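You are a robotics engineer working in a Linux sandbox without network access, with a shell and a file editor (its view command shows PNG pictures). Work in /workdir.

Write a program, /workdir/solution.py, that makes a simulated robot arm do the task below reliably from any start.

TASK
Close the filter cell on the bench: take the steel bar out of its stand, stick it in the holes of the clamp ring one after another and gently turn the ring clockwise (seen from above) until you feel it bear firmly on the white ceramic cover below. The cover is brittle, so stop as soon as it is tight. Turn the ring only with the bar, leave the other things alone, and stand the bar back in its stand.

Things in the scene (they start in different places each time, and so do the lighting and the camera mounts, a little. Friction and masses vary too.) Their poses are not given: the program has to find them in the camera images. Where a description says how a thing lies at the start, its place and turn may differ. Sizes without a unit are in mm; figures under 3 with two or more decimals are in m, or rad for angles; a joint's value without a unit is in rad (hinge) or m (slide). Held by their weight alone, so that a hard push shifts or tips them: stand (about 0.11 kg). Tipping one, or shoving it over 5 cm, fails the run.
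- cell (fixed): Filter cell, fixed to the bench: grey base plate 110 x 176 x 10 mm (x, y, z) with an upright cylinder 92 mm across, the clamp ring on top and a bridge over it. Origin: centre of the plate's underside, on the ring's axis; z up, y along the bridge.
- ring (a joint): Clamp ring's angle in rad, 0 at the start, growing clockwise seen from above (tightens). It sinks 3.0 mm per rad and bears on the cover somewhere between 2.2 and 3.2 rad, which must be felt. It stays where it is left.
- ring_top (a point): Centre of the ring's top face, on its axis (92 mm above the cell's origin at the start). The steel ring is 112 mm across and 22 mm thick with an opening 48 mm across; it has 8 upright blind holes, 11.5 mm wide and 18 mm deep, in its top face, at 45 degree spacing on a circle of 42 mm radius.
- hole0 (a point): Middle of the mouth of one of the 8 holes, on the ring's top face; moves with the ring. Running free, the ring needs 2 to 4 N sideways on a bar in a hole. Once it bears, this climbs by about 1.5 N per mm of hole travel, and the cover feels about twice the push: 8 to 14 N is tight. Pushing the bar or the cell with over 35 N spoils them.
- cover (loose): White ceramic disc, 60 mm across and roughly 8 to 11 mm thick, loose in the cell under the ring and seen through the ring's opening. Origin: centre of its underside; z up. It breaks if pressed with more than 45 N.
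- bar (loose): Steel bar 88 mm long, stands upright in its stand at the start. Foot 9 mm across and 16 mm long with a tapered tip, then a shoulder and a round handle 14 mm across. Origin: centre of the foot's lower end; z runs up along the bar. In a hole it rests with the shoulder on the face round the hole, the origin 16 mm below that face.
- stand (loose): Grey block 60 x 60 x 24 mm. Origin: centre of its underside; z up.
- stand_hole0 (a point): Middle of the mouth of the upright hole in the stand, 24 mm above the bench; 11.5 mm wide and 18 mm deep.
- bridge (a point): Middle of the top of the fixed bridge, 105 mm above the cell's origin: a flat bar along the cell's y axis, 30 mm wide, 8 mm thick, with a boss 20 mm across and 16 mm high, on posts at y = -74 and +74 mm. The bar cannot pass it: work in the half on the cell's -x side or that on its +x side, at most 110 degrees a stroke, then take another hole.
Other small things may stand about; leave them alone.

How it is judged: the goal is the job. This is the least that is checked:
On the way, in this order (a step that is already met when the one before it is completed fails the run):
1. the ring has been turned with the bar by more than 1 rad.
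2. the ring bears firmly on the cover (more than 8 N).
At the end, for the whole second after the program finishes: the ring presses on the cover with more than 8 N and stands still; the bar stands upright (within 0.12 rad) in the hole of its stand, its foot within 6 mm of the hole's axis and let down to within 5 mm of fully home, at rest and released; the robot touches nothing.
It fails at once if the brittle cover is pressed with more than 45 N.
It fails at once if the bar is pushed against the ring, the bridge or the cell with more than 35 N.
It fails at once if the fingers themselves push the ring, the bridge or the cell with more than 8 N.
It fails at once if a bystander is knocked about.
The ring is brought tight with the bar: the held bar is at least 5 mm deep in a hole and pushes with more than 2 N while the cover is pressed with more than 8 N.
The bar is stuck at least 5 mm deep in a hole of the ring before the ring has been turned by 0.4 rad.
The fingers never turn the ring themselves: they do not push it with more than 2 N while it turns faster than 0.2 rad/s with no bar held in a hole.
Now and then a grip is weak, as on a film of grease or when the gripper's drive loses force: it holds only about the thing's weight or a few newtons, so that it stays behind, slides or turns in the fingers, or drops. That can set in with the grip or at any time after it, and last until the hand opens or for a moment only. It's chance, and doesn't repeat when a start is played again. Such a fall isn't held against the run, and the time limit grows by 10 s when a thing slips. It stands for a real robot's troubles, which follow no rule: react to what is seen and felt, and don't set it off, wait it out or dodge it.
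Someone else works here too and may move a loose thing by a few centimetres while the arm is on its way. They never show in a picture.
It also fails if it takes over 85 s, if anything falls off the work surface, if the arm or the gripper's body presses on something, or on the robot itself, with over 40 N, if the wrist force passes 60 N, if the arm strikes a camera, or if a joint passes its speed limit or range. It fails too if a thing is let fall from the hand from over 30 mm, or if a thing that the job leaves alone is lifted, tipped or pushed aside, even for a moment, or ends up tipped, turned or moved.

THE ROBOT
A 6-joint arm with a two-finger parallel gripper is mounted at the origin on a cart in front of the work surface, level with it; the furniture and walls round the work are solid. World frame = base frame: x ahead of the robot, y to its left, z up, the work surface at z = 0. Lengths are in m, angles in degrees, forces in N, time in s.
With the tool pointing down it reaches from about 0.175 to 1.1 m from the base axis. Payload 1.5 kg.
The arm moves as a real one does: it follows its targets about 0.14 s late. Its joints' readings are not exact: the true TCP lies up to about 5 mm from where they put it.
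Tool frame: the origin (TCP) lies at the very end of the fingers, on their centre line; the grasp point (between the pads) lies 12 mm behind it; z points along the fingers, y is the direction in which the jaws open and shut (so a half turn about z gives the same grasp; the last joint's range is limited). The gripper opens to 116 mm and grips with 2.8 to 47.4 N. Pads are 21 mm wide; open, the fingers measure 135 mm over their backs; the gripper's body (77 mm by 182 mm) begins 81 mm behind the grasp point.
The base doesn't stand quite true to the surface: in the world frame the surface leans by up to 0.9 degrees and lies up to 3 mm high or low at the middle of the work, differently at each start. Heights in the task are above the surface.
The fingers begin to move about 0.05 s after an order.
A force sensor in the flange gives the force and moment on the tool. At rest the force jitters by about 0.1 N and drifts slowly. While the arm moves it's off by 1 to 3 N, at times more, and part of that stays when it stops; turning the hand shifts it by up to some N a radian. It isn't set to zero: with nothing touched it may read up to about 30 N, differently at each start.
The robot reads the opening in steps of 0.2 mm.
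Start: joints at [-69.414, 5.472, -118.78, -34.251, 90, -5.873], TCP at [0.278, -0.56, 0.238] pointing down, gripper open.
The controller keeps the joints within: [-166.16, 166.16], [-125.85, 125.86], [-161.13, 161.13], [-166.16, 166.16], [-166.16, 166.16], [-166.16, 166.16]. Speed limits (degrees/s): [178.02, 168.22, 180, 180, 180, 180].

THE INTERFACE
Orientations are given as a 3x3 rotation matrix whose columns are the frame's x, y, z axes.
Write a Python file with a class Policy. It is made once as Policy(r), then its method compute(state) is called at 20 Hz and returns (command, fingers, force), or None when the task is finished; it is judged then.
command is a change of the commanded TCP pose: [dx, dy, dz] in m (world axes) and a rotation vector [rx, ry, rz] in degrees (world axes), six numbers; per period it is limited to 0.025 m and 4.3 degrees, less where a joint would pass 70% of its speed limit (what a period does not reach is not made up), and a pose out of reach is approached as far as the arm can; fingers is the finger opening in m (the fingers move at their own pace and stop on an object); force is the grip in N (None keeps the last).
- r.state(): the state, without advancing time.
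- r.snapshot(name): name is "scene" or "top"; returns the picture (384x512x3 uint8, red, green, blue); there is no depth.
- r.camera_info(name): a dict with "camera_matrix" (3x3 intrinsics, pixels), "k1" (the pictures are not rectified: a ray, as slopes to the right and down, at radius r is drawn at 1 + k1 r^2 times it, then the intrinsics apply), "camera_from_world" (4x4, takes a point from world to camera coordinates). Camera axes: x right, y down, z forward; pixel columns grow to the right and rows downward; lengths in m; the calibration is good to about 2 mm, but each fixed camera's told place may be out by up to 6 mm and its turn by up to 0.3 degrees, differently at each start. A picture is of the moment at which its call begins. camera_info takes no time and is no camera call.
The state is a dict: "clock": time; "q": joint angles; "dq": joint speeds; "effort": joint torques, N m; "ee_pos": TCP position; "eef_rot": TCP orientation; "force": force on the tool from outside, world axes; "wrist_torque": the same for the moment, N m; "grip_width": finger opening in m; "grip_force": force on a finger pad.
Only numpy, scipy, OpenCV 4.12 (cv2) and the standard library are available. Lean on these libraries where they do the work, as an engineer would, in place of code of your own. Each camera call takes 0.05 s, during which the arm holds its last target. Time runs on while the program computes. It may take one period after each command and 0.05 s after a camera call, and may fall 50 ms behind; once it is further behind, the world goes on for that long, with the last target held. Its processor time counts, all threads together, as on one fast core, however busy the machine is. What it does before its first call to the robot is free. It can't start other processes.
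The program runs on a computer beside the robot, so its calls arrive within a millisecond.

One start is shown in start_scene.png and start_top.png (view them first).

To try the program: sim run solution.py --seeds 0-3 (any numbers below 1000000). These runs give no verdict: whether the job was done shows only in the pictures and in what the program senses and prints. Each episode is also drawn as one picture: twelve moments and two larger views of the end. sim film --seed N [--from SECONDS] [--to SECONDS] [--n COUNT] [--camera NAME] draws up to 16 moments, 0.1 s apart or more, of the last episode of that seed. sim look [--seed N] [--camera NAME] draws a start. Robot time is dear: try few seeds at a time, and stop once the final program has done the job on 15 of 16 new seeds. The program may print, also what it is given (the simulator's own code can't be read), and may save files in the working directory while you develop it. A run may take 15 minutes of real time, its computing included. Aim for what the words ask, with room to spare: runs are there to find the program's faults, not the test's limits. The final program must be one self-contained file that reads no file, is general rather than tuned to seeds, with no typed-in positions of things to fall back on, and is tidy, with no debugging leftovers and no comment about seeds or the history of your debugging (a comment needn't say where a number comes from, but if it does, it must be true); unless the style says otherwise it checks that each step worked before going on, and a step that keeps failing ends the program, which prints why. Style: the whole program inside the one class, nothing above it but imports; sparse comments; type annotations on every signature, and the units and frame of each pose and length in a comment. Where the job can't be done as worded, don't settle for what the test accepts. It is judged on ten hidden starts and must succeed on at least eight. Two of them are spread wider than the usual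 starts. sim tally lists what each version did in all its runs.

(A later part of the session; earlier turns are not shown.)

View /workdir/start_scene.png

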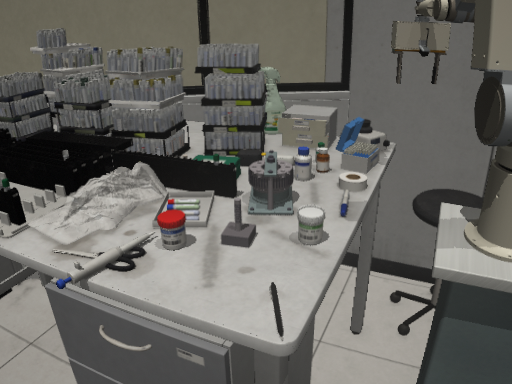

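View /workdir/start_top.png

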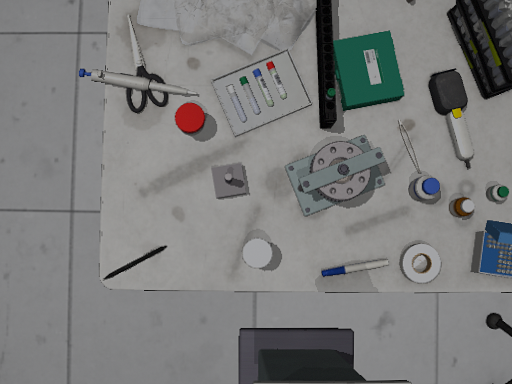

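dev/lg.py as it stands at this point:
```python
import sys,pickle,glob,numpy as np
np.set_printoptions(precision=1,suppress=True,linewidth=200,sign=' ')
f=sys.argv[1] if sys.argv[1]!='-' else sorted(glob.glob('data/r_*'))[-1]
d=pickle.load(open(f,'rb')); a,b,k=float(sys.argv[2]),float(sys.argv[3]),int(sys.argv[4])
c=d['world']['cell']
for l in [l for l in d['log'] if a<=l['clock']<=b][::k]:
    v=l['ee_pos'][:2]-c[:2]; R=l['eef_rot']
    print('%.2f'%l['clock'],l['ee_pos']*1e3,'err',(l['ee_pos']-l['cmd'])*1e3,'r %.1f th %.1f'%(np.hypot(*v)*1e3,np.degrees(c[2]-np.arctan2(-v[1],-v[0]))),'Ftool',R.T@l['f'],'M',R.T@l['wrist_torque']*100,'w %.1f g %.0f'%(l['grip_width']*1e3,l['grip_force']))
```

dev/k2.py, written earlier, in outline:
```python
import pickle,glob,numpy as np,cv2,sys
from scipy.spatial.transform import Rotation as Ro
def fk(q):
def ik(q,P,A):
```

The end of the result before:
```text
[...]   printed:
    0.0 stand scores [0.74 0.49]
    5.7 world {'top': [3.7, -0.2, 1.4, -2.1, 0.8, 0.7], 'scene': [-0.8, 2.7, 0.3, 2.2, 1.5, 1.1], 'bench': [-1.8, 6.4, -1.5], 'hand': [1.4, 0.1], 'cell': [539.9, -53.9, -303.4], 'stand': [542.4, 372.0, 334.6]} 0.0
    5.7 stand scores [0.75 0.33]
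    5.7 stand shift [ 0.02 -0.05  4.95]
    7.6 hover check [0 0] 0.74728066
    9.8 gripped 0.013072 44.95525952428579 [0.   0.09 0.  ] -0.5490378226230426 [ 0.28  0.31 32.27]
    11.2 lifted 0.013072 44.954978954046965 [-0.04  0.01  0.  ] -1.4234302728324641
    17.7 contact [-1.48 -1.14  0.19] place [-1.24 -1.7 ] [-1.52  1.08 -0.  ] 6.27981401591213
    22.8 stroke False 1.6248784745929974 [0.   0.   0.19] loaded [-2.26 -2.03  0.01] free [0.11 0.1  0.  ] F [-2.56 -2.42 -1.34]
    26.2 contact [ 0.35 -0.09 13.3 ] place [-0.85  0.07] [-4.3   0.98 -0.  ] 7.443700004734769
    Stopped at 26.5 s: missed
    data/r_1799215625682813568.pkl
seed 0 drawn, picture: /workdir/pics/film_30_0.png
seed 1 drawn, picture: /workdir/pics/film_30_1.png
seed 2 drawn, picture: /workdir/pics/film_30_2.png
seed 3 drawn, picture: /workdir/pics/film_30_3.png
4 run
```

```bash
cd /workdir; python3 dev/lg.py data/r_1799215674400870006.pkl 17.5 25 6; echo; python3 dev/lg.py data/r_1799215648032939451.pkl 26.5 36 3; echo; python3 dev/lg.py data/r_1799215621900393458.pkl 9 17 4; echo;  python3 dev/lg.py data/r_1799215625682813568.pkl 20.5 27 2
```

```text
17.53 [531.9 -17.  125.3] err [ 1.8 -0.9  2.9] r 43.6 th -47.2 Ftool [-0.1  0.1  0.9] M [-2.5 -9.4 -1.7] w 13.1 g 45
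17.83 [532.  -17.1 124.9] err [ 1.1 -0.5 -2. ] r 43.5 th -47.3 Ftool [-1.5 -1.2 -8.7] M [ 32.  -45.8  -3.1] w 13.1 g 45
18.18 [531.7 -17.  125. ] err [ 1.7 -4.5 -3. ] r 43.8 th -46.9 Ftool [ 1.1  1.7 -4.3] M [-42.3  21.   -4.1] w 13.1 g 45
18.48 [529.4 -14.1 125.7] err [ 3.9 -9.4 -2.4] r 43.6 th -42.1 Ftool [-0.2  3.9  2.8] M [-99.7 -13.6  -2.9] w 13.1 g 45
18.78 [524.9  -6.3 125.1] err [  2.4 -10.   -2.4] r 43.1 th -30.1 Ftool [-1.2  4.  -0.6] M [-101.2  -38.9   -2.3] w 13.1 g 45
19.08 [ 521.9    2.4  124.4] err [  0.6 -10.3  -2.6] r 42.8 th -17.9 Ftool [-0.6  3.8 -0.4] M [-96.4 -21.5  -4.2] w 13.1 g 45
19.38 [ 520.9   11.6  123.9] err [ -1.  -10.3  -2.6] r 42.5 th -5.5 Ftool [-0.5  3.9  1. ] M [-99.2 -20.6  -3. ] w 13.1 g 45
19.68 [ 520.8   20.5  123.8] err [-5.8 -9.5 -2.1] r 43.2 th 6.4 Ftool [ 3.4  3.5 -0.9] M [-88.7  78.1  -1.7] w 13.1 g 45
19.98 [ 523.4   28.8  122.2] err [-6.7 -9.4 -3.2] r 43.0 th 18.0 Ftool [-2.7  3.3 -8.1] M [-84.2 -74.9  -3.5] w 13.1 g 45
20.28 [ 527.7   36.6  121.6] err [-8.4 -8.5 -3.1] r 42.7 th 30.0 Ftool [-2.9  3.5 -8.5] M [-87.5 -81.5  -6.2] w 13.1 g 45
20.58 [ 533.4   43.4  121.1] err [-5.1 -4.5 -3.1] r 42.6 th 41.8 Ftool [-1.   2.6 -6.9] M [-64.8 -32.   -3.3] w 13.1 g 45
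20.88 [ 534.3   44.2  121. ] err [-4.  -4.1 -3.1] r 42.6 th 43.4 Ftool [-1.3  2.8 -9. ] M [-71.3 -40.3  -3.5] w 13.1 g 45
21.18 [ 534.3   44.3  121. ] err [-4.1 -3.9 -3.1] r 42.6 th 43.5 Ftool [-0.7  2.7 -8.5] M [-69.3 -23.6  -3.1] w 13.1 g 45
21.48 [ 534.3   44.2  121. ] err [-4.2 -3.9 -3.1] r 42.6 th 43.5 Ftool [-0.6  2.7 -8.6] M [-69.  -23.2  -3.6] w 13.1 g 45
21.78 [ 534.3   44.3  121. ] err [-4.2 -3.8 -3.1] r 42.7 th 43.5 Ftool [-0.6  2.7 -8.6] M [-68.8 -22.9  -2.4] w 13.1 g 45
22.08 [ 534.3   44.3  121. ] err [-4.2 -3.8 -3.1] r 42.7 th 43.5 Ftool [-0.7  2.7 -8.6] M [-67.9 -24.1  -4.2] w 13.1 g 45
22.38 [ 534.3   44.3  121. ] err [-4.2 -3.8 -3.1] r 42.7 th 43.5 Ftool [-0.7  2.7 -8.5] M [-68.7 -24.4  -3. ] w 13.1 g 45
22.68 [ 534.2   44.3  121. ] err [-4.3 -3.8 -3.1] r 42.7 th 43.5 Ftool [-0.7  2.6 -8.3] M [-66.5 -25.   -4. ] w 13.1 g 45
22.98 [ 534.3   44.3  121. ] err [-4.3 -3.7 -3.1] r 42.7 th 43.5 Ftool [-0.6  2.7 -8.4] M [-68.5 -22.3  -3.5] w 13.1 g 45
23.28 [ 534.3   44.3  121. ] err [-4.3 -3.7 -3.1] r 42.7 th 43.5 Ftool [-0.6  2.7 -8.5] M [-67.2 -23.3  -3.9] w 13.1 g 45
23.58 [ 534.2   44.3  121. ] err [-4.3 -3.7 -3.1] r 42.7 th 43.5 Ftool [-0.6  2.6 -8.2] M [-65.7 -22.8  -3.6] w 13.1 g 45
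23.88 [ 534.3   44.3  121. ] err [-4.3 -3.7 -3.1] r 42.6 th 43.5 Ftool [-0.6  2.6 -8.3] M [-64.5 -22.   -2.2] w 13.1 g 45
24.18 [ 534.3   44.2  121. ] err [-4.3 -3.7 -3.1] r 42.6 th 43.5 Ftool [-0.7  2.7 -8.4] M [-67.1 -24.1  -4.1] w 13.1 g 45
24.48 [ 534.3   44.3  121. ] err [-4.3 -3.6 -3.1] r 42.7 th 43.5 Ftool [-0.6  2.6 -8. ] M [-65.9 -23.3  -3.8] w 13.1 g 45
24.78 [ 534.3   44.3  121. ] err [-4.3 -3.6 -3.1] r 42.7 th 43.5 Ftool [-0.6  2.6 -8.3] M [-66.1 -22.9  -4.2] w 13.1 g 45

26.50 [503.9 -26.9 124. ] err [ 0.1 -1.   2.6] r 42.3 th -41.6 Ftool [-0.1 -0.1  0.6] M [ 4.4 -3.1  0.8] w 13.1 g 45
26.65 [503.8 -26.9 122. ] err [-0.2 -1.   2.5] r 42.3 th -41.6 Ftool [-0.1 -0.  -0.9] M [ 2.2 -1.9 -0.4] w 13.1 g 45
26.80 [504.7 -27.1 121.3] err [ 0.6 -0.5 -2.3] r 41.8 th -42.5 Ftool [ -4.9  -4.7 -16.2] M [ 120.9 -125.3   -1.6] w 13.1 g 45
26.95 [504.6 -27.  121.4] err [ 0.5 -0.5 -2.1] r 41.8 th -42.4 Ftool [ -4.2  -4.  -11.1] M [ 103.1 -108.8   -1.1] w 13.1 g 45
27.15 [504.5 -27.1 121.5] err [ 1.3 -0.8 -3.1] r 41.9 th -42.3 Ftool [ -3.8  -3.  -10.8] M [ 79.6 -97.1  -0.9] w 13.1 g 45
27.30 [503.9 -26.9 121.9] err [ 2.5 -3.1 -2.7] r 42.2 th -41.6 Ftool [-0.1 -0.   0.2] M [ 2.2 -3.3 -0. ] w 13.1 g 45
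27.45 [503.3 -25.8 123.5] err [ 4.3 -5.9 -1.1] r 41.9 th -40.0 Ftool [-0.1 -0.   0.9] M [ 2.4 -2.6 -0.1] w 13.1 g 45
27.60 [501.1 -22.8 123.6] err [ 4.3 -6.9 -0.9] r 41.7 th -34.9 Ftool [-0.3  4.6  2.5] M [-115.2   -7.5    2. ] w 13.1 g 45
27.75 [498.6 -18.7 123.3] err [ 3.2 -7.3 -0.9] r 41.5 th -28.3 Ftool [ 0.7  4.3  2.4] M [-109.1   17.     2.1] w 13.1 g 45
27.90 [496.7 -14.4 122.9] err [ 2.  -5.4 -0.9] r 41.2 th -21.7 Ftool [ 0.1  4.2  1.9] M [-106.6    2.1    0.3] w 13.1 g 45
28.05 [495.5 -10.7 122.6] err [ 1.7 -6.  -1. ] r 40.9 th -16.3 Ftool [ 0.2  3.8 -0.3] M [-95.1   4.8   1.8] w 13.1 g 45
28.20 [494.8  -7.5 122.3] err [ 1.3 -5.8 -1.1] r 40.8 th -11.8 Ftool [ 0.1  3.6 -0.8] M [-89.9   3.6   1.7] w 13.1 g 45
28.35 [494.2  -4.4 122. ] err [ 0.8 -5.7 -1.1] r 40.7 th -7.2 Ftool [ 0.4  4.2 -1.5] M [-104.7   11.1    1.2] w 13.1 g 45
28.50 [493.9  -1.  121.8] err [ 0.2 -5.8 -1.1] r 40.6 th -2.5 Ftool [ 0.7  4.1 -1.3] M [-103.2   17.6    1.1] w 13.1 g 45
28.65 [ 493.8    2.3  121.7] err [-0.6 -5.6 -1. ] r 40.6 th 2.2 Ftool [ 1.3  4.2  1.6] M [-104.3   31.8    2.6] w 13.1 g 45
28.80 [ 493.7    5.2  121.7] err [-1.5 -4.6 -0.8] r 40.7 th 6.3 Ftool [ 2.1  5.6  2.7] M [-140.3   54.4    2.9] w 13.1 g 45
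28.95 [ 493.6    7.1  121.7] err [-2.3 -2.8 -0.7] r 40.9 th 8.9 Ftool [ 3.1  7.3  4.4] M [-184.1   78.1    1.9] w 13.1 g 45
29.10 [ 493.7    7.4  121.6] err [-2.8 -2.3 -0.8] r 40.9 th 9.4 Ftool [ 2.3  7.5  1.3] M [-189.4   58.1    2.9] w 13.1 g 45
29.25 [ 493.9    7.4  121.4] err [-2.5 -2.9 -0.9] r 40.7 th 9.4 Ftool [ 0.7  6.9 -3.4] M [-174.9   18.9    0.2] w 13.1 g 45
29.40 [ 493.9    7.6  121.4] err [-2.5 -3.  -0.9] r 40.7 th 9.6 Ftool [ 0.8  7.6 -3.2] M [-192.1   20.8    3.1] w 13.1 g 45
29.55 [ 493.9    8.1  121.3] err [-2.8 -2.3 -0.9] r 40.8 th 10.3 Ftool [ 1.5  7.8 -3.1] M [-198.    39.2    0.2] w 13.1 g 45
29.70 [ 493.9    8.   121.4] err [-3.1 -2.5 -0.9] r 40.8 th 10.3 Ftool [ 1.5  7.8 -2.8] M [-197.8   38.8    0.9] w 13.1 g 45
29.85 [ 494.     8.   121.2] err [-2.9 -2.9 -1.1] r 40.7 th 10.3 Ftool [ 0.8  7.7 -5.6] M [-195.    20.     1.6] w 13.1 g 45
30.00 [ 494.     8.1  121.1] err [-3.1 -3.  -1.2] r 40.8 th 10.3 Ftool [ 1.   8.3 -5.1] M [-208.4   25.     3. ] w 13.1 g 45
30.15 [ 494.     8.5  121. ] err [-3.3 -2.4 -1.2] r 40.8 th 10.9 Ftool [ 1.6  8.1 -6.1] M [-204.5   41.4    2.5] w 13.1 g 45
30.30 [ 493.9    8.5  120.9] err [-3.7 -2.7 -1.4] r 40.9 th 11.0 Ftool [ 1.8  8.1 -6. ] M [-204.8   46.2    0.4] w 13.1 g 45
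30.45 [ 493.8    8.5  120.6] err [-3.9 -2.3 -1.7] r 41.0 th 10.9 Ftool [ 1.8  8.2 -5.6] M [-205.9   46.7    0.9] w 13.1 g 45
30.60 [ 493.9    8.5  120.5] err [-3.9 -2.5 -1.7] r 40.9 th 11.0 Ftool [ 0.8  8.4 -4.8] M [-211.8   21.5   -0.4] w 13.1 g 45
30.75 [ 494.     8.5  120.4] err [-3.5 -2.8 -1.8] r 40.8 th 11.0 Ftool [ 0.1  8.4 -5.8] M [-211.4    2.1   -1.6] w 13.1 g 45
30.90 [ 494.     8.5  120.4] err [-3.3 -3.1 -1.8] r 40.8 th 11.0 Ftool [ 0.1  8.4 -5.6] M [-211.9    3.4    0.4] w 13.1 g 45
31.05 [ 494.     8.8  120.4] err [-3.3 -2.7 -1.8] r 40.9 th 11.4 Ftool [ 0.7  8.5 -4.6] M [-214.2   18.7    1.3] w 13.1 g 45
31.20 [ 493.9    9.   120.4] err [-3.4 -2.4 -1.8] r 40.9 th 11.6 Ftool [ 1.   8.8 -4.8] M [-221.7   24.6    1.8] w 13.1 g 45
31.35 [ 494.     9.   120.4] err [-3.5 -2.7 -1.8] r 40.9 th 11.6 Ftool [ 1.1  8.8 -4.8] M [-222.6   28.9    1.2] w 13.1 g 45
31.50 [ 493.9    9.   120.4] err [-3.6 -3.  -1.8] r 40.9 th 11.6 Ftool [ 0.9  8.7 -5. ] M [-220.8   24.4    3.4] w 13.1 g 45
31.65 [ 493.9    9.   120.4] err [-3.7 -3.4 -1.8] r 40.9 th 11.6 Ftool [ 0.7  8.6 -5.2] M [-218.2   19.2    0.9] w 13.1 g 45
31.80 [ 493.9    9.3  120.4] err [-3.6 -2.  -1.8] r 41.0 th 12.1 Ftool [ 1.4  9.4 -4.3] M [-237.6   36.5    2.1] w 13.1 g 45
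31.95 [ 493.9    9.4  120.4] err [-3.8 -1.9 -1.8] r 41.0 th 12.1 Ftool [ 1.8  9.3 -3.7] M [-235.1   45.8    0.7] w 13.1 g 45
32.10 [ 494.     9.4  120.5] err [-4.1 -2.1 -1.8] r 41.0 th 12.1 Ftool [ 1.9  9.3 -3.7] M [-235.9   47.9    1.3] w 13.1 g 45
32.25 [ 493.9    9.4  120.4] err [-4.4 -2.4 -1.8] r 41.0 th 12.1 Ftool [ 1.9  9.3 -4.1] M [-235.4   47.8    0.7] w 13.1 g 45
32.40 [ 494.3    9.4  120.4] err [-3.5 -2.1 -1.8] r 40.7 th 12.2 Ftool [-0.5  9.7 -6.3] M [-243.6  -12.    -0.7] w 13.1 g 45
32.55 [ 494.2    9.3  120.3] err [-3.1 -2.4 -1.9] r 40.7 th 12.1 Ftool [-0.4  9.7 -6.8] M [-244.1   -8.5    1.4] w 13.1 g 45
32.70 [ 494.3    9.3  120.3] err [-2.9 -2.8 -1.9] r 40.7 th 12.2 Ftool [-0.3  9.6 -6.9] M [-243.2   -7.3    1.3] w 13.1 g 45
32.85 [ 494.3    9.4  120.3] err [-2.7 -3.2 -1.9] r 40.7 th 12.2 Ftool [-0.5  9.6 -6.8] M [-242.   -13.3   -0.1] w 13.1 g 45
33.00 [ 494.2    9.3  120.3] err [-2.5 -3.6 -1.9] r 40.7 th 12.1 Ftool [-0.5  9.6 -6.8] M [-242.6  -13.2   -0.2] w 13.1 g 45
33.15 [ 494.2    9.7  120.3] err [-2.3 -2.8 -1.9] r 40.7 th 12.6 Ftool [ 0.2 10.1 -5.7] M [-255.1    6.4    1.6] w 13.1 g 45
33.30 [ 494.2    9.8  120.3] err [-2.3 -2.5 -1.9] r 40.8 th 12.8 Ftool [ 0.6 10.  -5.9] M [-253.    15.1    1.6] w 13.1 g 45
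33.45 [ 494.2    9.8  120.3] err [-2.5 -2.8 -1.9] r 40.8 th 12.8 Ftool [ 0.7 10.  -5.1] M [-252.    18.3    2.1] w 13.1 g 45
33.60 [ 494.2    9.8  120.3] err [-2.6 -3.1 -1.9] r 40.8 th 12.8 Ftool [ 0.6 10.  -5.1] M [-251.5   16.9    2.2] w 13.1 g 45
33.75 [ 494.2    9.8  120.3] err [-2.6 -3.4 -1.9] r 40.8 th 12.8 Ftool [ 0.5  9.9 -5.1] M [-250.9   12.7    0.8] w 13.1 g 45
33.90 [ 494.2    9.8  120.3] err [-2.6 -3.7 -1.9] r 40.8 th 12.8 Ftool [ 0.2  9.9 -5.4] M [-251.2    5.9    0.7] w 13.1 g 45
34.05 [ 494.2   10.   120.3] err [-1.6  0.5 -1.9] r 40.8 th 13.0 Ftool [ 0.5 10.6 -5.3] M [-267.8   13.2    0. ] w 13.1 g 45
34.20 [ 494.2   10.1  120.3] err [-1.6  0.7 -1.9] r 40.8 th 13.2 Ftool [ 1.9 10.3 -4.2] M [-260.2   48.5    2.6] w 13.1 g 45
34.35 [ 494.2   10.1  120.3] err [-1.5  0.7 -1.9] r 40.8 th 13.2 Ftool [ 2.4 10.5 -3.9] M [-266.    60.5    3.3] w 13.1 g 45
34.50 [ 494.3    9.8  120.3] err [-0.1  4.7 -3.8] r 40.7 th 12.8 Ftool [ 1.6  5.9 -3.9] M [-149.5   39.9    4.5] w 13.1 g 45
34.65 [ 494.8    7.9  121.9] err [ 1.3  1.5 -5.3] r 39.9 th 10.3 Ftool [-1.6 -0.2  0.1] M [  7.2 -42.1   1.1] w 13.1 g 45
34.80 [ 494.5    7.3  125.9] err [ 1.5  0.  -4.2] r 40.1 th 9.3 Ftool [-0.1  0.  -0.1] M [ 1.3 -2.3  1.2] w 13.1 g 45
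34.95 [ 493.8    7.4  129.8] err [ 0.3 -0.2 -3.4] r 40.8 th 9.3 Ftool [ 0.1  0.1 -0.1] M [ 0.2  1.3  2.1] w 13.1 g 45
35.10 [ 492.5    7.5  131.9] err [-2.  -0.2 -4.3] r 42.1 th 9.3 Ftool [-0.   0.  -0.7] M [ 0.9 -0.5  1.6] w 13.1 g 45
35.25 [ 491.3    7.7  133.2] err [-4.2  0.1 -6. ] r 43.3 th 9.3 Ftool [ 0.4 -0.   0. ] M [  1.7  10.6   2.3] w 13.1 g 45
35.40 [ 493.4    7.4  137. ] err [-0.1 -0.3 -4.2] r 41.2 th 9.3 Ftool [-0.1  0.   0.3] M [ 0.9 -3.7  3.9] w 13.1 g 45
35.55 [ 494.9    7.3  141.2] err [ 1.4 -0.4 -0. ] r 39.7 th 9.4 Ftool [-0.1 -0.   0.1] M [ 2.4 -2.7  3.8] w 13.1 g 45
35.70 [ 495.2    7.2  142.7] err [ 1.6 -0.5  1.5] r 39.4 th 9.4 Ftool [-0.   0.  -0.1] M [ 1.2 -0.9  1.6] w 13.1 g 45
35.85 [ 494.8    7.3  142.5] err [  1.3  -0.4 -13.8] r 39.8 th 9.3 Ftool [-0.   0.   0.3] M [ 0.8 -0.2  2.4] w 13.1 g 45
36.00 [ 490.5    7.8  148.4] err [ -3.    0.1 -29.7] r 44.1 th 9.3 Ftool [-0.1  0.   0.8] M [ 1.3 -3.9  1.4] w 13.1 g 45

9.03 [ 545.3  302.7   58.3] err [ 0.5  0.4  0.4] r 414.6 th 40.3 Ftool [ 0.  -0.1  0.1] M [ 15.    4.9   1.8] w 44.0 g 0
9.22 [ 545.2  302.7   58.2] err [ 0.5  0.4  0.4] r 414.6 th 40.3 Ftool [ 0.   0.   0.3] M [ 11.8   5.4   1. ] w 23.4 g 0
9.43 [ 545.2  302.7   58.2] err [ 0.5  0.4  0.4] r 414.6 th 40.3 Ftool [-0.2 -0.5 -0.9] M [26.  -1.4  2. ] w 13.1 g 45
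9.62 [ 545.2  302.7   58.2] err [ 0.5  0.3  0.4] r 414.6 th 40.3 Ftool [ 0.  -0.1  0.2] M [ 15.5   5.5   1.4] w 13.8 g 8
9.88 [ 545.2  302.7   58.2] err [ 0.5  0.3 -4. ] r 414.6 th 40.3 Ftool [-0.  -0.1  0.6] M [ 16.3   3.4   0.5] w 13.8 g 8
10.07 [ 544.5  302.4   60.1] err [ -0.3  -0.  -12.7] r 414.3 th 40.2 Ftool [-0.1 -0.   1.4] M [ 14.1   2.7   1.4] w 13.8 g 8
10.28 [ 544.   302.2   72.4] err [ -0.7  -0.2 -11.1] r 414.1 th 40.1 Ftool [-0.   0.   1.5] M [11.9  3.9 -0.5] w 13.8 g 8
10.47 [ 543.2  301.8   82.9] err [-1.5 -0.5 -5. ] r 413.8 th 40.0 Ftool [-0.1  0.   1.6] M [ 12.2   2.4   2. ] w 13.8 g 8
10.68 [ 542.7  301.6   86.2] err [-2.1 -0.8 -1.6] r 413.6 th 39.9 Ftool [-0.1 -0.   1.2] M [ 13.2   2.1   1.9] w 13.8 g 8
10.88 [ 544.4  302.3   87.5] err [-0.4 -0.1 -0.3] r 414.2 th 40.1 Ftool [ 0.1  0.   1. ] M [ 12.6   6.1   2.3] w 13.8 g 8
11.07 [ 544.9  302.5   87.9] err [ 0.1  0.1 -0.9] r 414.4 th 40.2 Ftool [-0.  -0.1  1.1] M [ 14.7   4.2   1.5] w 13.8 g 8
11.32 [ 544.2  302.2   89.4] err [ -0.5  -0.1 -21.5] r 414.2 th 40.1 Ftool [-0.  -0.1  1.7] M [ 14.8   3.6   1.5] w 13.8 g 8
11.53 [ 544.3  302.3  112.9] err [ -0.5  -0.1 -35.3] r 414.2 th 40.1 Ftool [-0.   0.   2.9] M [13.   3.9 -0. ] w 13.1 g 45
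11.72 [ 545.4  302.7  151.2] err [  0.6   0.4 -24.8] r 414.6 th 40.3 Ftool [-0.  -0.  -0.3] M [ 13.3   4.2   0.8] w 13.1 g 45
11.93 [ 546.3  303.1  178.6] err [ 1.7  2.2 -1.4] r 415.0 th 40.4 Ftool [-0.  -0.  -0.5] M [ 13.6   3.5   1.9] w 13.1 g 45
12.12 [ 545.5  302.7  181.5] err [  1.8  13.3   1.5] r 414.7 th 40.3 Ftool [-0.  -0.1  1.7] M [14.5  3.7 -0.3] w 13.1 g 45
12.32 [ 544.9  291.9  182.2] err [  3.1  24.7   2.2] r 403.8 th 40.2 Ftool [ 0.  -0.   0.5] M [ 14.3   5.5   2.6] w 13.1 g 45
12.53 [ 540.8  265.4  179.7] err [ 1.8 30.1 -0.3] r 377.4 th 39.5 Ftool [-0.  -0.1  1.4] M [14.6  3.2 -0.7] w 13.1 g 45
12.72 [ 539.   232.2  180.2] err [  3.4  36.5   0.2] r 344.3 th 39.0 Ftool [ 0.  -0.1 -0.3] M [14.5  4.6 -0.3] w 13.1 g 45
12.93 [ 535.5  192.   180.2] err [  3.8  41.6   0.2] r 304.3 th 38.1 Ftool [-0.   0.1  0.7] M [ 11.    3.3   2.4] w 13.1 g 45
13.12 [ 531.5  146.7  180.3] err [  3.9  44.5   0.3] r 259.3 th 36.7 Ftool [-0.1 -0.  -0.3] M [ 13.4   2.6   1.2] w 13.1 g 45
13.32 [ 527.3   98.5  180.3] err [  3.8  44.9   0.3] r 211.7 th 34.6 Ftool [-0.   0.   1.4] M [ 12.1   3.7   0.5] w 13.1 g 45
13.53 [ 523.    50.1  180.3] err [  3.5  42.8   0.3] r 164.4 th 31.2 Ftool [-0.1  0.   1.1] M [12.1  2.4 -0.9] w 13.1 g 45
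13.72 [ 519.     4.2  180.4] err [  3.1  38.1   0.4] r 120.5 th 25.5 Ftool [-0.   0.1  1.8] M [ 10.7   4.    1.5] w 13.1 g 45
13.93 [515.4 -36.6 180.3] err [  2.4  31.3   0.3] r 83.4 th 15.6 Ftool [-0.   0.1 -0. ] M [ 10.8   3.5   0.4] w 13.1 g 45
14.12 [511.9 -69.9 180.4] err [  0.9  22.8   0.4] r 57.6 th -2.2 Ftool [-0.1  0.2  0.8] M [ 8.   1.3  1.2] w 13.1 g 45
14.32 [508.1 -93.  179.9] err [-1.6 14.  -0.1] r 47.2 th -25.3 Ftool [-0.   0.1  1.3] M [ 10.1   4.4   0.7] w 13.1 g 45
14.53 [ 508.2 -106.3  179.3] err [-1.3  4.   0.2] r 43.6 th -41.6 Ftool [-0.1  0.1  1.4] M [11.5  2.2 -1.6] w 13.1 g 45
14.72 [ 510.5 -110.   178.7] err [  1.1   0.3  17.7] r 40.9 th -46.2 Ftool [-0.1 -0.1  0.3] M [14.9  0.8 -1.6] w 13.1 g 45
14.93 [ 514.7 -111.4  164. ] err [ 5.2 -1.1 20.9] r 36.7 th -48.2 Ftool [-0.   0.1  0.3] M [ 11.2   4.3   1.7] w 13.1 g 45
15.12 [ 510.1 -109.9  143. ] err [ 0.6  0.4  0.9] r 41.3 th -46.1 Ftool [-0.5  0.  -0. ] M [12.  -7.4  0.2] w 13.1 g 45
15.32 [ 509.9 -109.8  141.8] err [ 0.8  0.8  0.3] r 41.5 th -46.0 Ftool [-0.1 -0.  -0. ] M [ 21.3 -30.3  -0.2] w 13.1 g 45
15.57 [ 509.8 -110.4  141.7] err [ 0.8 -0.1  2.6] r 41.6 th -46.9 Ftool [-0.1 -0.5 -0.8] M [ 32.  -30.8   1.5] w 13.1 g 45
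15.78 [ 509.9 -110.7  140.7] err [ 2.  -0.3  4. ] r 41.5 th -47.3 Ftool [-0.7  0.5 -1. ] M [  7.  -47.1   0.9] w 13.1 g 45
15.97 [ 508.7 -110.3  137.2] err [-1.5  0.8  2.9] r 42.7 th -46.7 Ftool [ 1.1  0.4 -0. ] M [11.2 -1.7  1. ] w 13.1 g 45
16.18 [ 508.5 -110.2  132.7] err [-2.6  1.1  0.8] r 42.9 th -46.7 Ftool [ 1.2  0.3  0.3] M [14.1  2.1 -1. ] w 13.1 g 45
16.38 [ 509.  -110.4  129.8] err [-2.9  1.   0.3] r 42.4 th -46.9 Ftool [ 1.2  0.3  0.7] M [ 12.7   2.2   0.1] w 13.1 g 45
16.57 [ 510.2 -110.7  128. ] err [ 0.6 -0.  -2. ] r 41.2 th -47.3 Ftool [-4.4 -1.2 -7.3] M [  51.7 -141.2    0.7] w 13.1 g 45
16.77 [ 510.9 -110.9  128. ] err [ 1.3 -0.2 -2. ] r 40.5 th -47.5 Ftool [-5.9 -2.  -8. ] M [  70.5 -178.1   -0.3] w 13.1 g 45

20.54 [512.5 -19.9 117.3] err [-10.3  -5.9  -3. ] r 43.7 th 33.8 Ftool [-2.5  3.4 -6.6] M [-85.2 -60.2  -3.3] w 13.1 g 45
20.64 [515.  -18.1 117.1] err [-8.3 -4.7 -3. ] r 43.6 th 37.9 Ftool [-2.7  3.3 -5.6] M [-83.5 -66.1  -3.9] w 13.1 g 45
20.74 [517.4 -16.7 117. ] err [-6.  -3.6 -2.9] r 43.5 th 41.5 Ftool [-2.3  2.8 -5.9] M [-70.7 -54.2  -2.5] w 13.1 g 45
20.84 [518.6 -15.9 117. ] err [-4.9 -2.7 -2.8] r 43.6 th 43.4 Ftool [-0.2  3.2 -2.2] M [-82.   -2.5  -1. ] w 13.1 g 45
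20.94 [519.4 -15.1 117.1] err [-4.3 -1.3 -2.6] r 43.9 th 44.9 Ftool [ 1.2  3.5  1.7] M [-90.1  34.7  -2.1] w 13.1 g 45
21.04 [520.7 -14.5 117.7] err [-3.1 -0.6 -2. ] r 43.9 th 46.6 Ftool [ 0.2  3.4  2.2] M [-87.6   6.9  -3.5] w 13.1 g 45
21.14 [522.  -14.3 118.5] err [-0.3  0.2 -1.1] r 43.5 th 48.4 Ftool [-0.1  3.3  1.5] M [-84.8  -0.3  -1.8] w 13.1 g 45
21.24 [522.8 -14.1 118.9] err [ 0.5  0.4 -0.6] r 43.3 th 49.4 Ftool [ 0.2  2.5  0.8] M [-64.    8.5  -2.6] w 13.1 g 45
21.34 [522.8 -14.1 119. ] err [ 0.5  0.3 -0.6] r 43.3 th 49.4 Ftool [ 0.9  2.8  1.5] M [-72.2  25.2  -2.2] w 13.1 g 45
21.44 [522.8 -14.1 118.9] err [ 0.4  0.3 -0.6] r 43.3 th 49.4 Ftool [ 1.   3.   1.1] M [-76.   28.5  -5.1] w 13.1 g 45
21.54 [522.8 -14.1 118.9] err [ 2.3  2.1 -1.6] r 43.3 th 49.4 Ftool [ 1.   3.   1.2] M [-76.6  28.1  -1.9] w 13.1 g 45
21.64 [522.8 -14.  119.1] err [ 2.8  2.4 -3.4] r 43.4 th 49.5 Ftool [ 0.6  3.8  2.1] M [-97.8  17.2  -2.8] w 13.1 g 45
21.74 [523.5 -13.9 121.4] err [ 4.1  2.1 -3.1] r 43.2 th 50.4 Ftool [-0.4  3.5  1.7] M [-89.8  -5.9  -1.9] w 13.1 g 45
21.84 [524.1 -14.  124.9] err [ 4.4  1.9 -1.6] r 42.9 th 51.0 Ftool [-0.1  1.5  0.3] M [-38.4   0.3  -3.9] w 13.1 g 45
21.94 [523.5 -14.3 127.5] err [ 3.7  1.4 -1. ] r 42.9 th 50.1 Ftool [-0.  -0.1 -0.4] M [ 2.3  2.4 -2.5] w 13.1 g 45
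22.04 [522.3 -14.7 128.9] err [ 1.9  0.7 -1.6] r 43.0 th 48.5 Ftool [-0.1 -0.1  0.6] M [ 2.1  0.9 -2. ] w 13.1 g 45
22.14 [521.3 -14.8 129.9] err [-0.1  0.4 -2.6] r 43.3 th 47.2 Ftool [-0.  -0.2  0.6] M [ 4.2  3.1 -2.8] w 13.1 g 45
22.24 [520.3 -14.6 130.6] err [-1.9  0.3 -3.9] r 43.9 th 46.2 Ftool [ 0.2 -1.4  0.1] M [34.6  8.4 -1.9] w 13.1 g 45
22.34 [519.5 -14.5 131.2] err [-3.3  0.1 -5.3] r 44.4 th 45.3 Ftool [ 0.7 -3.5 -0.6] M [88.4 21.5 -2.5] w 13.1 g 45
22.44 [519.  -14.6 132.3] err [-4.2 -0.4 -6.3] r 44.5 th 44.7 Ftool [ 0.  -0.1  0.1] M [ 2.4  4.2 -3.1] w 13.1 g 45
22.54 [519.9 -14.8 134.5] err [-1.5 -0.6 -4. ] r 43.9 th 45.6 Ftool [-0.  -0.1 -0.7] M [ 2.7  1.9 -2.6] w 13.1 g 45
22.64 [521.2 -15.1 137.4] err [-0.2 -0.9 -1.1] r 43.1 th 46.9 Ftool [-0.1 -0.2 -0.3] M [ 5.   1.8 -2.2] w 13.1 g 45
22.74 [521.3 -15.1 138.6] err [-0.  -0.9  0.1] r 43.0 th 47.1 Ftool [-0.  -0.2 -0.3] M [ 3.7  2.1 -2.5] w 13.1 g 45
22.84 [521.3 -15.2 138.7] err [-0.  -0.9  0.1] r 43.0 th 47.0 Ftool [-0.  -0.1  0.2] M [ 3.3  2.  -1.9] w 13.1 g 45
22.94 [521.3 -15.2 138.7] err [ 0.3  0.   0.1] r 43.0 th 47.0 Ftool [-0.  -0.2 -0.3] M [ 4.9  2.1 -1.7] w 13.1 g 45
23.04 [521.3 -15.2 138.6] err [ 0.9  1.7  0.1] r 43.0 th 47.0 Ftool [-0.1 -0.2  0.1] M [ 5.3  1.5 -1.6] w 13.1 g 45
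23.14 [521.3 -15.2 138.6] err [ 1.7  4.2  0.2] r 43.0 th 47.0 Ftool [-0.1 -0.1 -0. ] M [ 1.4  1.1 -1.5] w 13.1 g 45
23.24 [521.4 -15.3 139. ] err [ 2.9  7.4  0.5] r 42.9 th 47.0 Ftool [-0.2 -0.2  0.3] M [ 4.7 -1.  -2.5] w 13.1 g 45
23.34 [521.6 -17.1 139.9] err [ 4.4  9.4  1.5] r 41.1 th 46.2 Ftool [-0.1 -0.1 -0.1] M [ 2.9  1.7 -1.7] w 13.1 g 45
23.44 [521.7 -20.4 140.9] err [  6.1  10.4   2.5] r 38.1 th 44.2 Ftool [-0.  -0.2  0.7] M [ 5.   2.1 -0.6] w 13.1 g 45
23.54 [521.9 -24.6 142. ] err [  7.9  11.    3.7] r 34.5 th 41.1 Ftool [-0.  -0.2  0.3] M [ 3.5  2.3 -0.6] w 13.1 g 45
23.64 [520.8 -29.1 142.4] err [  8.5  11.4   4.1] r 31.3 th 35.1 Ftool [-0.  -0.2 -0.4] M [ 4.1  2.8 -1.7] w 13.1 g 45
23.74 [518.9 -33.9 142.1] err [  8.3  11.7   3.9] r 29.0 th 26.3 Ftool [-0.1 -0.1  0. ] M [ 1.6  1.8 -0.9] w 13.1 g 45
23.84 [517.1 -38.9 142. ] err [  8.2  11.7   3.7] r 27.3 th 16.1 Ftool [-0.1 -0.1 -0. ] M [ 2.  -0.1 -1.2] w 13.1 g 45
23.94 [515.3 -43.9 141.9] err [  8.1  11.3   3.7] r 26.5 th 4.8 Ftool [-0.  -0.2 -1. ] M [ 4.5  2.4 -2.1] w 13.1 g 45
24.04 [513.6 -48.9 141.8] err [  7.9  10.7   3.6] r 26.7 th -6.5 Ftool [ 0.  -0.  -0.3] M [ 0.1  4.1 -0.9] w 13.1 g 45
24.14 [512.  -53.6 141.7] err [ 7.5  9.9  3.6] r 27.9 th -16.7 Ftool [-0.1 -0.   0.1] M [ 0.8  1.8 -0.8] w 13.1 g 45
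24.24 [510.5 -58.  141.7] err [ 7.1  8.7  3.6] r 29.7 th -25.2 Ftool [ 0.  -0.1 -0.2] M [ 1.8  3.6 -2.8] w 13.1 g 45
24.34 [509.1 -61.8 141.6] err [ 6.6  7.4  3.5] r 31.8 th -31.6 Ftool [-0.  -0.1  1.2] M [ 1.3  3.2 -1.5] w 13.1 g 45
24.44 [508.  -64.9 141.6] err [ 6.1  6.   3.5] r 33.7 th -36.4 Ftool [-0.  -0.  -0.8] M [ 0.1  2.3 -1.4] w 13.1 g 45
24.54 [507.2 -67.4 141.5] err [ 5.6  4.4  3.4] r 35.4 th -39.8 Ftool [-0.1 -0.  -0.4] M [ 0.   1.5  0.8] w 13.1 g 45
24.64 [506.6 -69.  141.5] err [ 5.   2.9  3.4] r 36.6 th -41.8 Ftool [-0.1 -0.  -0.2] M [-0.2  0.9  0. ] w 13.1 g 45
24.74 [506.  -69.9 141.2] err [ 4.4  2.   3.1] r 37.5 th -42.6 Ftool [ 0.  -0.1 -0.3] M [ 1.   4.   0.1] w 13.1 g 45
24.84 [504.1 -70.4 139.9] err [ 2.6  1.5  1.8] r 39.4 th -42.1 Ftool [-0.  -0.1  0.8] M [ 3.1  2.  -0. ] w 13.1 g 45
24.94 [502.4 -70.8 138.7] err [ 0.9  1.1  0.6] r 41.1 th -41.6 Ftool [-0.  -0.1  0. ] M [ 1.4  2.7 -0.2] w 13.1 g 45
25.04 [501.6 -71.1 138.1] err [ 0.1  0.8  0. ] r 42.0 th -41.6 Ftool [ 0.1 -0.1 -0.3] M [ 0.9  4.6 -0.4] w 13.1 g 45
25.14 [501.7 -71.5 138.2] err [ 0.1  0.4  0.1] r 42.1 th -42.1 Ftool [ 0.1 -0.  -0.4] M [ 0.5  4.4  2.4] w 13.1 g 45
25.24 [501.7 -71.7 138.2] err [ 0.2  0.4  0.7] r 42.1 th -42.3 Ftool [ 0.  -0.   0.1] M [ 1.4  4.7  1.7] w 13.1 g 45
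25.39 [501.7 -71.8 138.2] err [ 0.2  0.2  1.9] r 42.2 th -42.4 Ftool [ 0.  0.  0.] M [ 0.9  4.   0.1] w 13.1 g 45
25.49 [501.9 -72.  138.4] err [ 0.7 -0.1  3.3] r 42.1 th -42.8 Ftool [-0.   0.   0.1] M [ 0.8  3.1 -1.5] w 13.1 g 45
25.59 [502.1 -72.1 138.5] err [ 1.2 -0.3  4.6] r 41.9 th -43.1 Ftool [-0. -0.  0.] M [ 1.7  3.8 -0.4] w 13.1 g 45
25.69 [502.1 -72.1 137.7] err [ 1.3 -0.3  5. ] r 41.9 th -43.0 Ftool [-0.   0.1 -0.6] M [-0.8  2.7  0.8] w 13.1 g 45
25.79 [501.5 -71.9 135.5] err [ 0.4 -0.   4. ] r 42.4 th -42.5 Ftool [-0.1 -0.1 -0.7] M [ 2.4  2.1  0.9] w 13.1 g 45
25.89 [501.1 -71.8 133.3] err [-0.3  0.2  3.1] r 42.7 th -42.1 Ftool [ 0.   0.  -0.5] M [ 0.7  4.3  1.4] w 13.1 g 45
25.99 [501.3 -71.9 131.6] err [-0.3  0.1  2.6] r 42.6 th -42.3 Ftool [-0.1  0.1  1. ] M [-0.6  1.2  0.2] w 13.1 g 45
26.09 [501.5 -71.9 130.2] err [ 0.8  0.1  2.3] r 42.4 th -42.5 Ftool [-0.9 -0.3 -0.3] M [  9.5 -19.3   0.6] w 13.1 g 45
26.19 [501.9 -72.  129.4] err [ 1.2 -0.2 -2. ] r 42.1 th -42.8 Ftool [-3.5 -2.7 -7.4] M [ 69.3 -85.4  -1.9] w 13.1 g 45
26.29 [501.4 -71.9 128.7] err [ 0.7 -0.  -2.7] r 42.5 th -42.4 Ftool [-1.3 -0.4  0.4] M [ 11.3 -28.9  -0.6] w 13.1 g 45
26.39 [500.8 -71.7 128.3] err [ 0.1  0.1 -3. ] r 43.0 th -41.8 Ftool [-0.7 -0.3  0.7] M [  8.1 -12.9   1. ] w 13.1 g 45
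26.49 [500.3 -71.6 128.8] err [-0.4  0.3 -2.5] r 43.4 th -41.4 Ftool [-0.   0.   0.2] M [ 0.9  3.6  1.1] w 13.1 g 45
```

```bash
cd /workdir; cat > dev/k3.py <<'E'
from k2 import *
f=sys.argv[1];a,b=float(sys.argv[2]),float(sys.argv[3])
L=[l for l in pickle.load(open(f,'rb'))['log'] if a<=l['clock']<=b]
t=np.array([l['clock'] for l in L]);q=np.radians([l['q'] for l in L]);qc=np.array([ik(np.radians(l['q']),l['cmd'],l['att']) for l in L])
qd=np.array([np.interp(t-.19,t,qc[:,j]) for j in range(6)]).T
E=np.array([l['effort'] for l in L])
S=[]
for j in range(4):
    k=[4.,5,4,1][j]
    S.append(('q%d err mrad(red), v/10 (green), effort/%g (blue)'%(j+1,k),[np.clip((qd-q)[:,j]*1e3,-11,11),np.clip(np.gradient(q[:,j],t)*1e3/10,-11,11),(E[:,j]-(E[:,j].max()+E[:,j].min())/2)/k]))
S.append(('|F|, q6 speed*10',[np.linalg.norm([l['f'] for l in L],axis=1),np.abs(np.gradient(qd[:,5],t))*10]))
plot(t,S,'/tmp/z.png',h=250)
E
python3 dev/k3.py data/r_1799215648032939451.pkl 15 36.5
```

View /tmp/z.png

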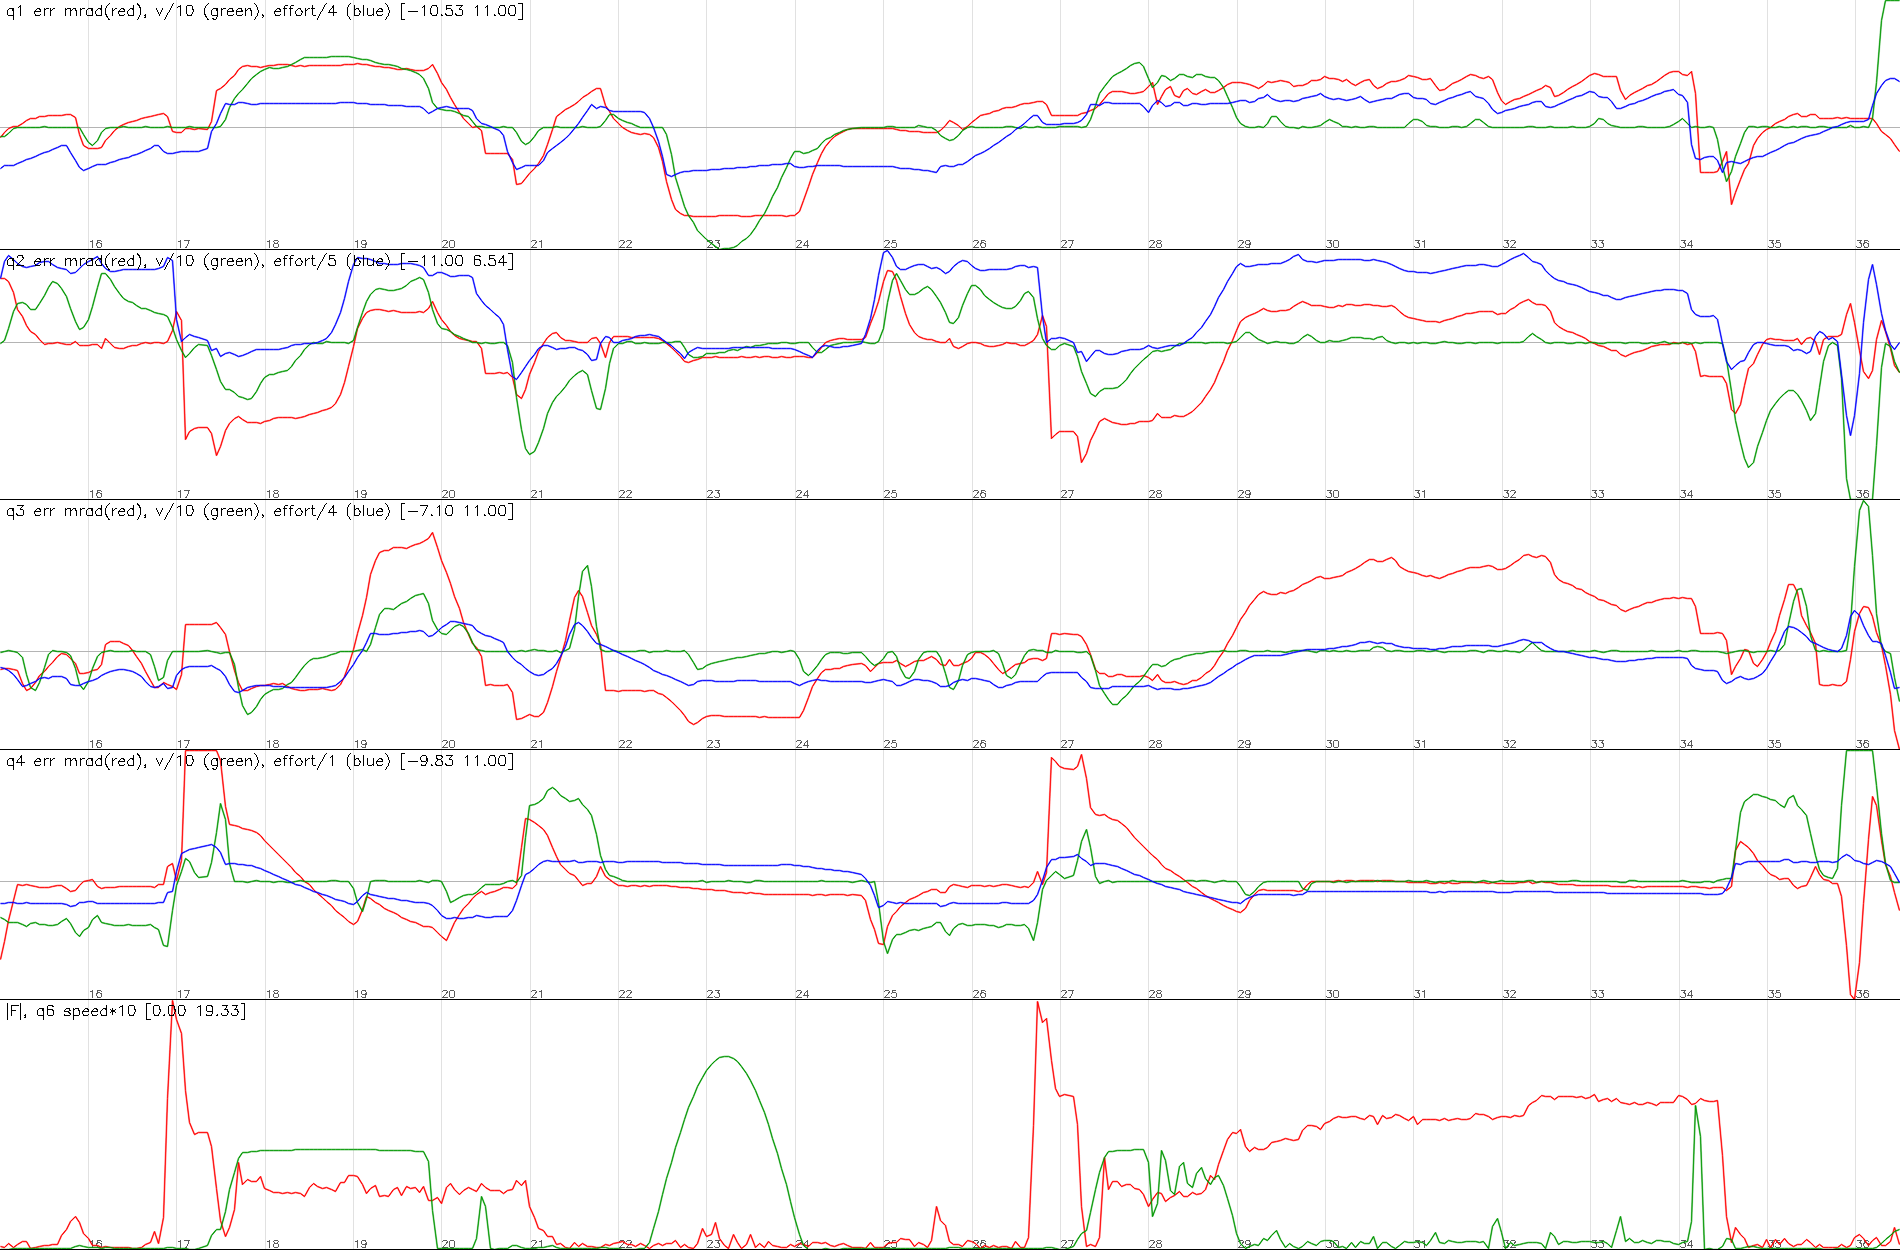

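```bash
cd /workdir; cat > dev/k4.py <<'E'
from k2 import *
from scipy.optimize import minimize
runs=[]
for f in sorted(glob.glob('data/r_*')):
    L=[l for l in pickle.load(open(f,'rb'))['log'] if 7.6<=l['clock']<=45]
    t=np.array([l['clock'] for l in L]);q=np.radians([l['q'] for l in L]);qc=np.array([ik(np.radians(l['q']),l['cmd'],l['att']) for l in L])
    T=np.arange(t[0],t[-1],.05); it=lambda y,d=0:np.array([np.interp(T-d,t,y[:,j]) for j in range(y.shape[1])]).T
    runs.append((it(q),it(qc,.19),np.linalg.norm(it(np.array([l['f'] for l in L])),axis=1)))
def sim(run,D,ki,vth,fth):
    q,c,F=run; v=np.abs(np.gradient(c,.05,axis=0)).max(1); act=(v<vth)&(F<fth)
    I=np.zeros_like(D); x=q[0]+0*D; out=[]
    for k in range(len(q)):
        I=I+ki*.05*act[k]*(c[k]-x); x=np.clip(x,c[k]+I-D,c[k]+I+D); out.append(x)
    out=np.array(out); m=(v<.9)&(np.arange(len(q))>30)
    return np.minimum(np.abs(out-q[:,None])[m],.003).mean(0)*1e3
Ds=np.arange(0,9,.5)[:,None]*np.ones(6)/1e3
for vth in (.05,.1,.15,.2,.3,.5):
  for fth in (3,5,7):
    print(vth,fth,[round(float(sum(sim(r,Ds,ki,vth,fth).min(0)[:4].sum() for r in runs)),2) for ki in (2,3,4,5,7)])
for r in runs:
    e=sim(r,Ds,4,.2,5); print(Ds[e.argmin(0),0]*1e3,e.min(0),e[0])
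E
python3 dev/k4.py
```

```text
0.05 3 [27.07, 26.56, 26.4, 26.17, 26.39]
0.05 5 [26.53, 25.64, 25.16, 24.87, 25.49]
0.05 7 [26.52, 25.66, 25.19, 24.98, 25.59]
0.1 3 [25.02, 25.78, 25.98, 26.01, 26.54]
0.1 5 [24.7, 24.88, 24.95, 25.19, 26.08]
0.1 7 [24.75, 24.93, 25.05, 25.34, 26.12]
0.15 3 [24.74, 25.56, 25.32, 25.58, 26.17]
0.15 5 [22.95, 23.22, 22.99, 23.34, 24.88]
0.15 7 [22.72, 23.27, 23.27, 23.81, 25.14]
0.2 3 [25.22, 25.96, 26.52, 27.38, 28.83]
0.2 5 [23.68, 23.37, 24.16, 25.0, 27.0]
0.2 7 [23.74, 23.62, 24.43, 25.44, 27.52]
0.3 3 [27.02, 26.99, 28.29, 29.83, 31.01]
0.3 5 [24.98, 24.54, 26.28, 27.82, 30.0]
0.3 7 [25.57, 25.12, 26.81, 28.07, 30.38]
0.5 3 [28.39, 28.29, 28.98, 29.51, 29.71]
0.5 5 [27.08, 27.93, 28.92, 30.24, 30.62]
0.5 7 [27.18, 28.62, 29.4, 30.72, 31.16]
[ 5.5  5.   5.5  4.   0.5  1. ] [ 1.23  1.8   1.06  1.81  0.77  1.2 ] [ 1.53  1.82  1.67  2.39  0.78  1.34]
[ 5.   0.5  5.5  3.   0.   2. ] [ 1.37  1.79  1.03  1.53  0.06  0.46] [ 1.45  1.85  1.96  1.77  0.06  0.82]
[ 4.   4.   7.   4.   0.5  0. ] [ 1.09  1.53  1.12  1.53  0.33  1.2 ] [ 1.73  1.83  1.77  1.72  0.34  1.2 ]
[ 5.   4.   3.5  3.5  0.5  1.5] [ 1.11  1.17  1.28  1.51  0.87  1.31] [ 1.58  1.82  2.06  1.86  0.88  1.35]
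[ 4.5  4.5  6.   5.   2.   2.5] [ 0.54  0.6   0.38  0.69  0.18  0.54] [ 2.56  1.86  2.57  0.86  0.19  1.91]
```

```bash
cd /workdir; sed -i 's/it(qc,.19)/it(qc,float(sys.argv[1]))/; s/for vth in (.05,.1,.15,.2,.3,.5)/for vth in (.1,.15,.2)/; s/e=sim(r,Ds,4,.2,5)/e=sim(r,Ds,4,.15,5)/; s/for fth in (3,5,7)/for fth in (4,5,7)/' dev/k4.py; for d in .13 .145 .16; do echo $d; python3 dev/k4.py $d; done
```

```text
.13
0.1 4 [31.93, 32.09, 31.78, 31.95, 31.47]
0.1 5 [31.84, 31.68, 31.41, 31.53, 31.71]
0.1 7 [31.79, 31.47, 31.34, 31.48, 32.02]
0.15 4 [32.87, 33.24, 32.54, 32.4, 31.92]
0.15 5 [32.75, 32.81, 32.18, 32.18, 32.06]
0.15 7 [32.58, 32.44, 32.04, 32.14, 32.46]
0.2 4 [33.29, 32.92, 32.49, 32.55, 32.64]
0.2 5 [33.15, 32.32, 32.1, 32.25, 32.64]
0.2 7 [32.99, 32.27, 31.92, 32.1, 32.94]
[ 6.5  7.   6.5  3.5  0.5  1.5] [ 1.33  2.21  1.19  2.16  0.77  1.75] [ 1.82  2.32  1.98  2.63  0.78  1.8 ]
[ 1.   2.5  4.5  1.5  0.   7. ] [ 1.42  2.23  1.57  1.91  0.06  0.7 ] [ 1.46  2.37  2.18  2.05  0.06  0.97]
[ 6.5  3.   6.5  2.5  0.5  2.5] [ 1.3   2.13  1.32  2.06  0.33  1.49] [ 1.77  2.33  1.99  2.1   0.34  1.63]
[ 5.   2.5  3.5  2.   0.5  4. ] [ 1.04  2.31  1.8   2.28  0.87  1.49] [ 1.79  2.41  2.25  2.37  0.88  1.79]
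[ 4.   3.5  5.5  3.5  2.   2. ] [ 0.59  2.15  0.54  0.62  0.18  0.64] [ 2.59  2.2   2.69  0.73  0.19  1.26]
.145
0.1 4 [30.74, 30.76, 30.53, 30.6, 30.72]
0.1 5 [30.59, 30.3, 30.4, 30.52, 31.05]
0.1 7 [30.48, 30.28, 30.35, 30.66, 31.38]
0.15 4 [31.41, 32.03, 31.02, 30.77, 30.52]
0.15 5 [31.13, 31.36, 30.81, 30.59, 30.61]
0.15 7 [30.89, 31.08, 30.55, 30.56, 30.56]
0.2 4 [32.15, 32.08, 31.57, 31.9, 32.1]
0.2 5 [31.97, 31.52, 31.16, 31.54, 32.09]
0.2 7 [31.75, 31.45, 30.82, 31.36, 32.35]
[ 6.   7.   6.   4.   0.5  3. ] [ 1.24  2.2   1.13  2.06  0.77  1.68] [ 1.81  2.31  1.94  2.62  0.78  1.79]
[ 1.   2.5  5.   2.   0.   6. ] [ 1.42  2.18  1.37  1.78  0.06  0.66] [ 1.47  2.32  2.13  2.07  0.06  0.96]
[ 4.5  3.   7.   2.5  0.5  2.5] [ 1.22  2.05  1.34  2.03  0.33  1.48] [ 1.76  2.28  1.94  2.07  0.34  1.61]
[ 5.5  3.5  6.   3.5  0.5  5. ] [ 1.14  2.12  1.66  1.85  0.87  1.48] [ 1.78  2.34  2.23  2.27  0.87  1.8 ]
[ 4.   3.5  5.5  3.   2.   2. ] [ 0.59  2.12  0.7   0.61  0.18  0.59] [ 2.59  2.19  2.67  0.71  0.19  1.26]
.16
0.1 4 [28.31, 29.01, 28.99, 29.02, 29.44]
0.1 5 [28.08, 28.73, 28.9, 29.06, 29.81]
0.1 7 [28.02, 28.76, 28.87, 29.23, 30.14]
0.15 4 [29.55, 30.01, 29.23, 29.23, 29.63]
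0.15 5 [29.29, 29.64, 29.07, 29.04, 29.59]
0.15 7 [28.98, 29.38, 28.89, 29.04, 29.54]
0.2 4 [30.44, 30.4, 30.13, 30.55, 31.03]
0.2 5 [30.1, 30.04, 29.6, 30.34, 30.94]
0.2 7 [29.91, 29.88, 29.46, 30.21, 31.1]
[ 5.5  6.5  5.5  3.5  0.5  4.5] [ 1.08  2.1   1.17  2.01  0.77  1.64] [ 1.82  2.26  1.91  2.59  0.78  1.78]
[ 1.   2.5  4.5  2.   0.   5. ] [ 1.41  2.09  1.24  1.68  0.06  0.61] [ 1.46  2.27  2.01  1.9   0.06  0.93]
[ 4.5  3.   7.   2.5  0.5  2.5] [ 1.14  1.95  1.21  1.88  0.33  1.45] [ 1.75  2.22  1.88  2.01  0.34  1.6 ]
[ 5.   3.5  3.5  3.5  0.5  4. ] [ 0.91  1.96  1.57  1.74  0.87  1.5 ] [ 1.76  2.26  2.19  2.19  0.88  1.75]
[ 4.   3.5  6.   3.   2.   2. ] [ 0.54  2.1   0.71  0.57  0.18  0.6 ] [ 2.59  2.17  2.64  0.68  0.19  1.26]
```

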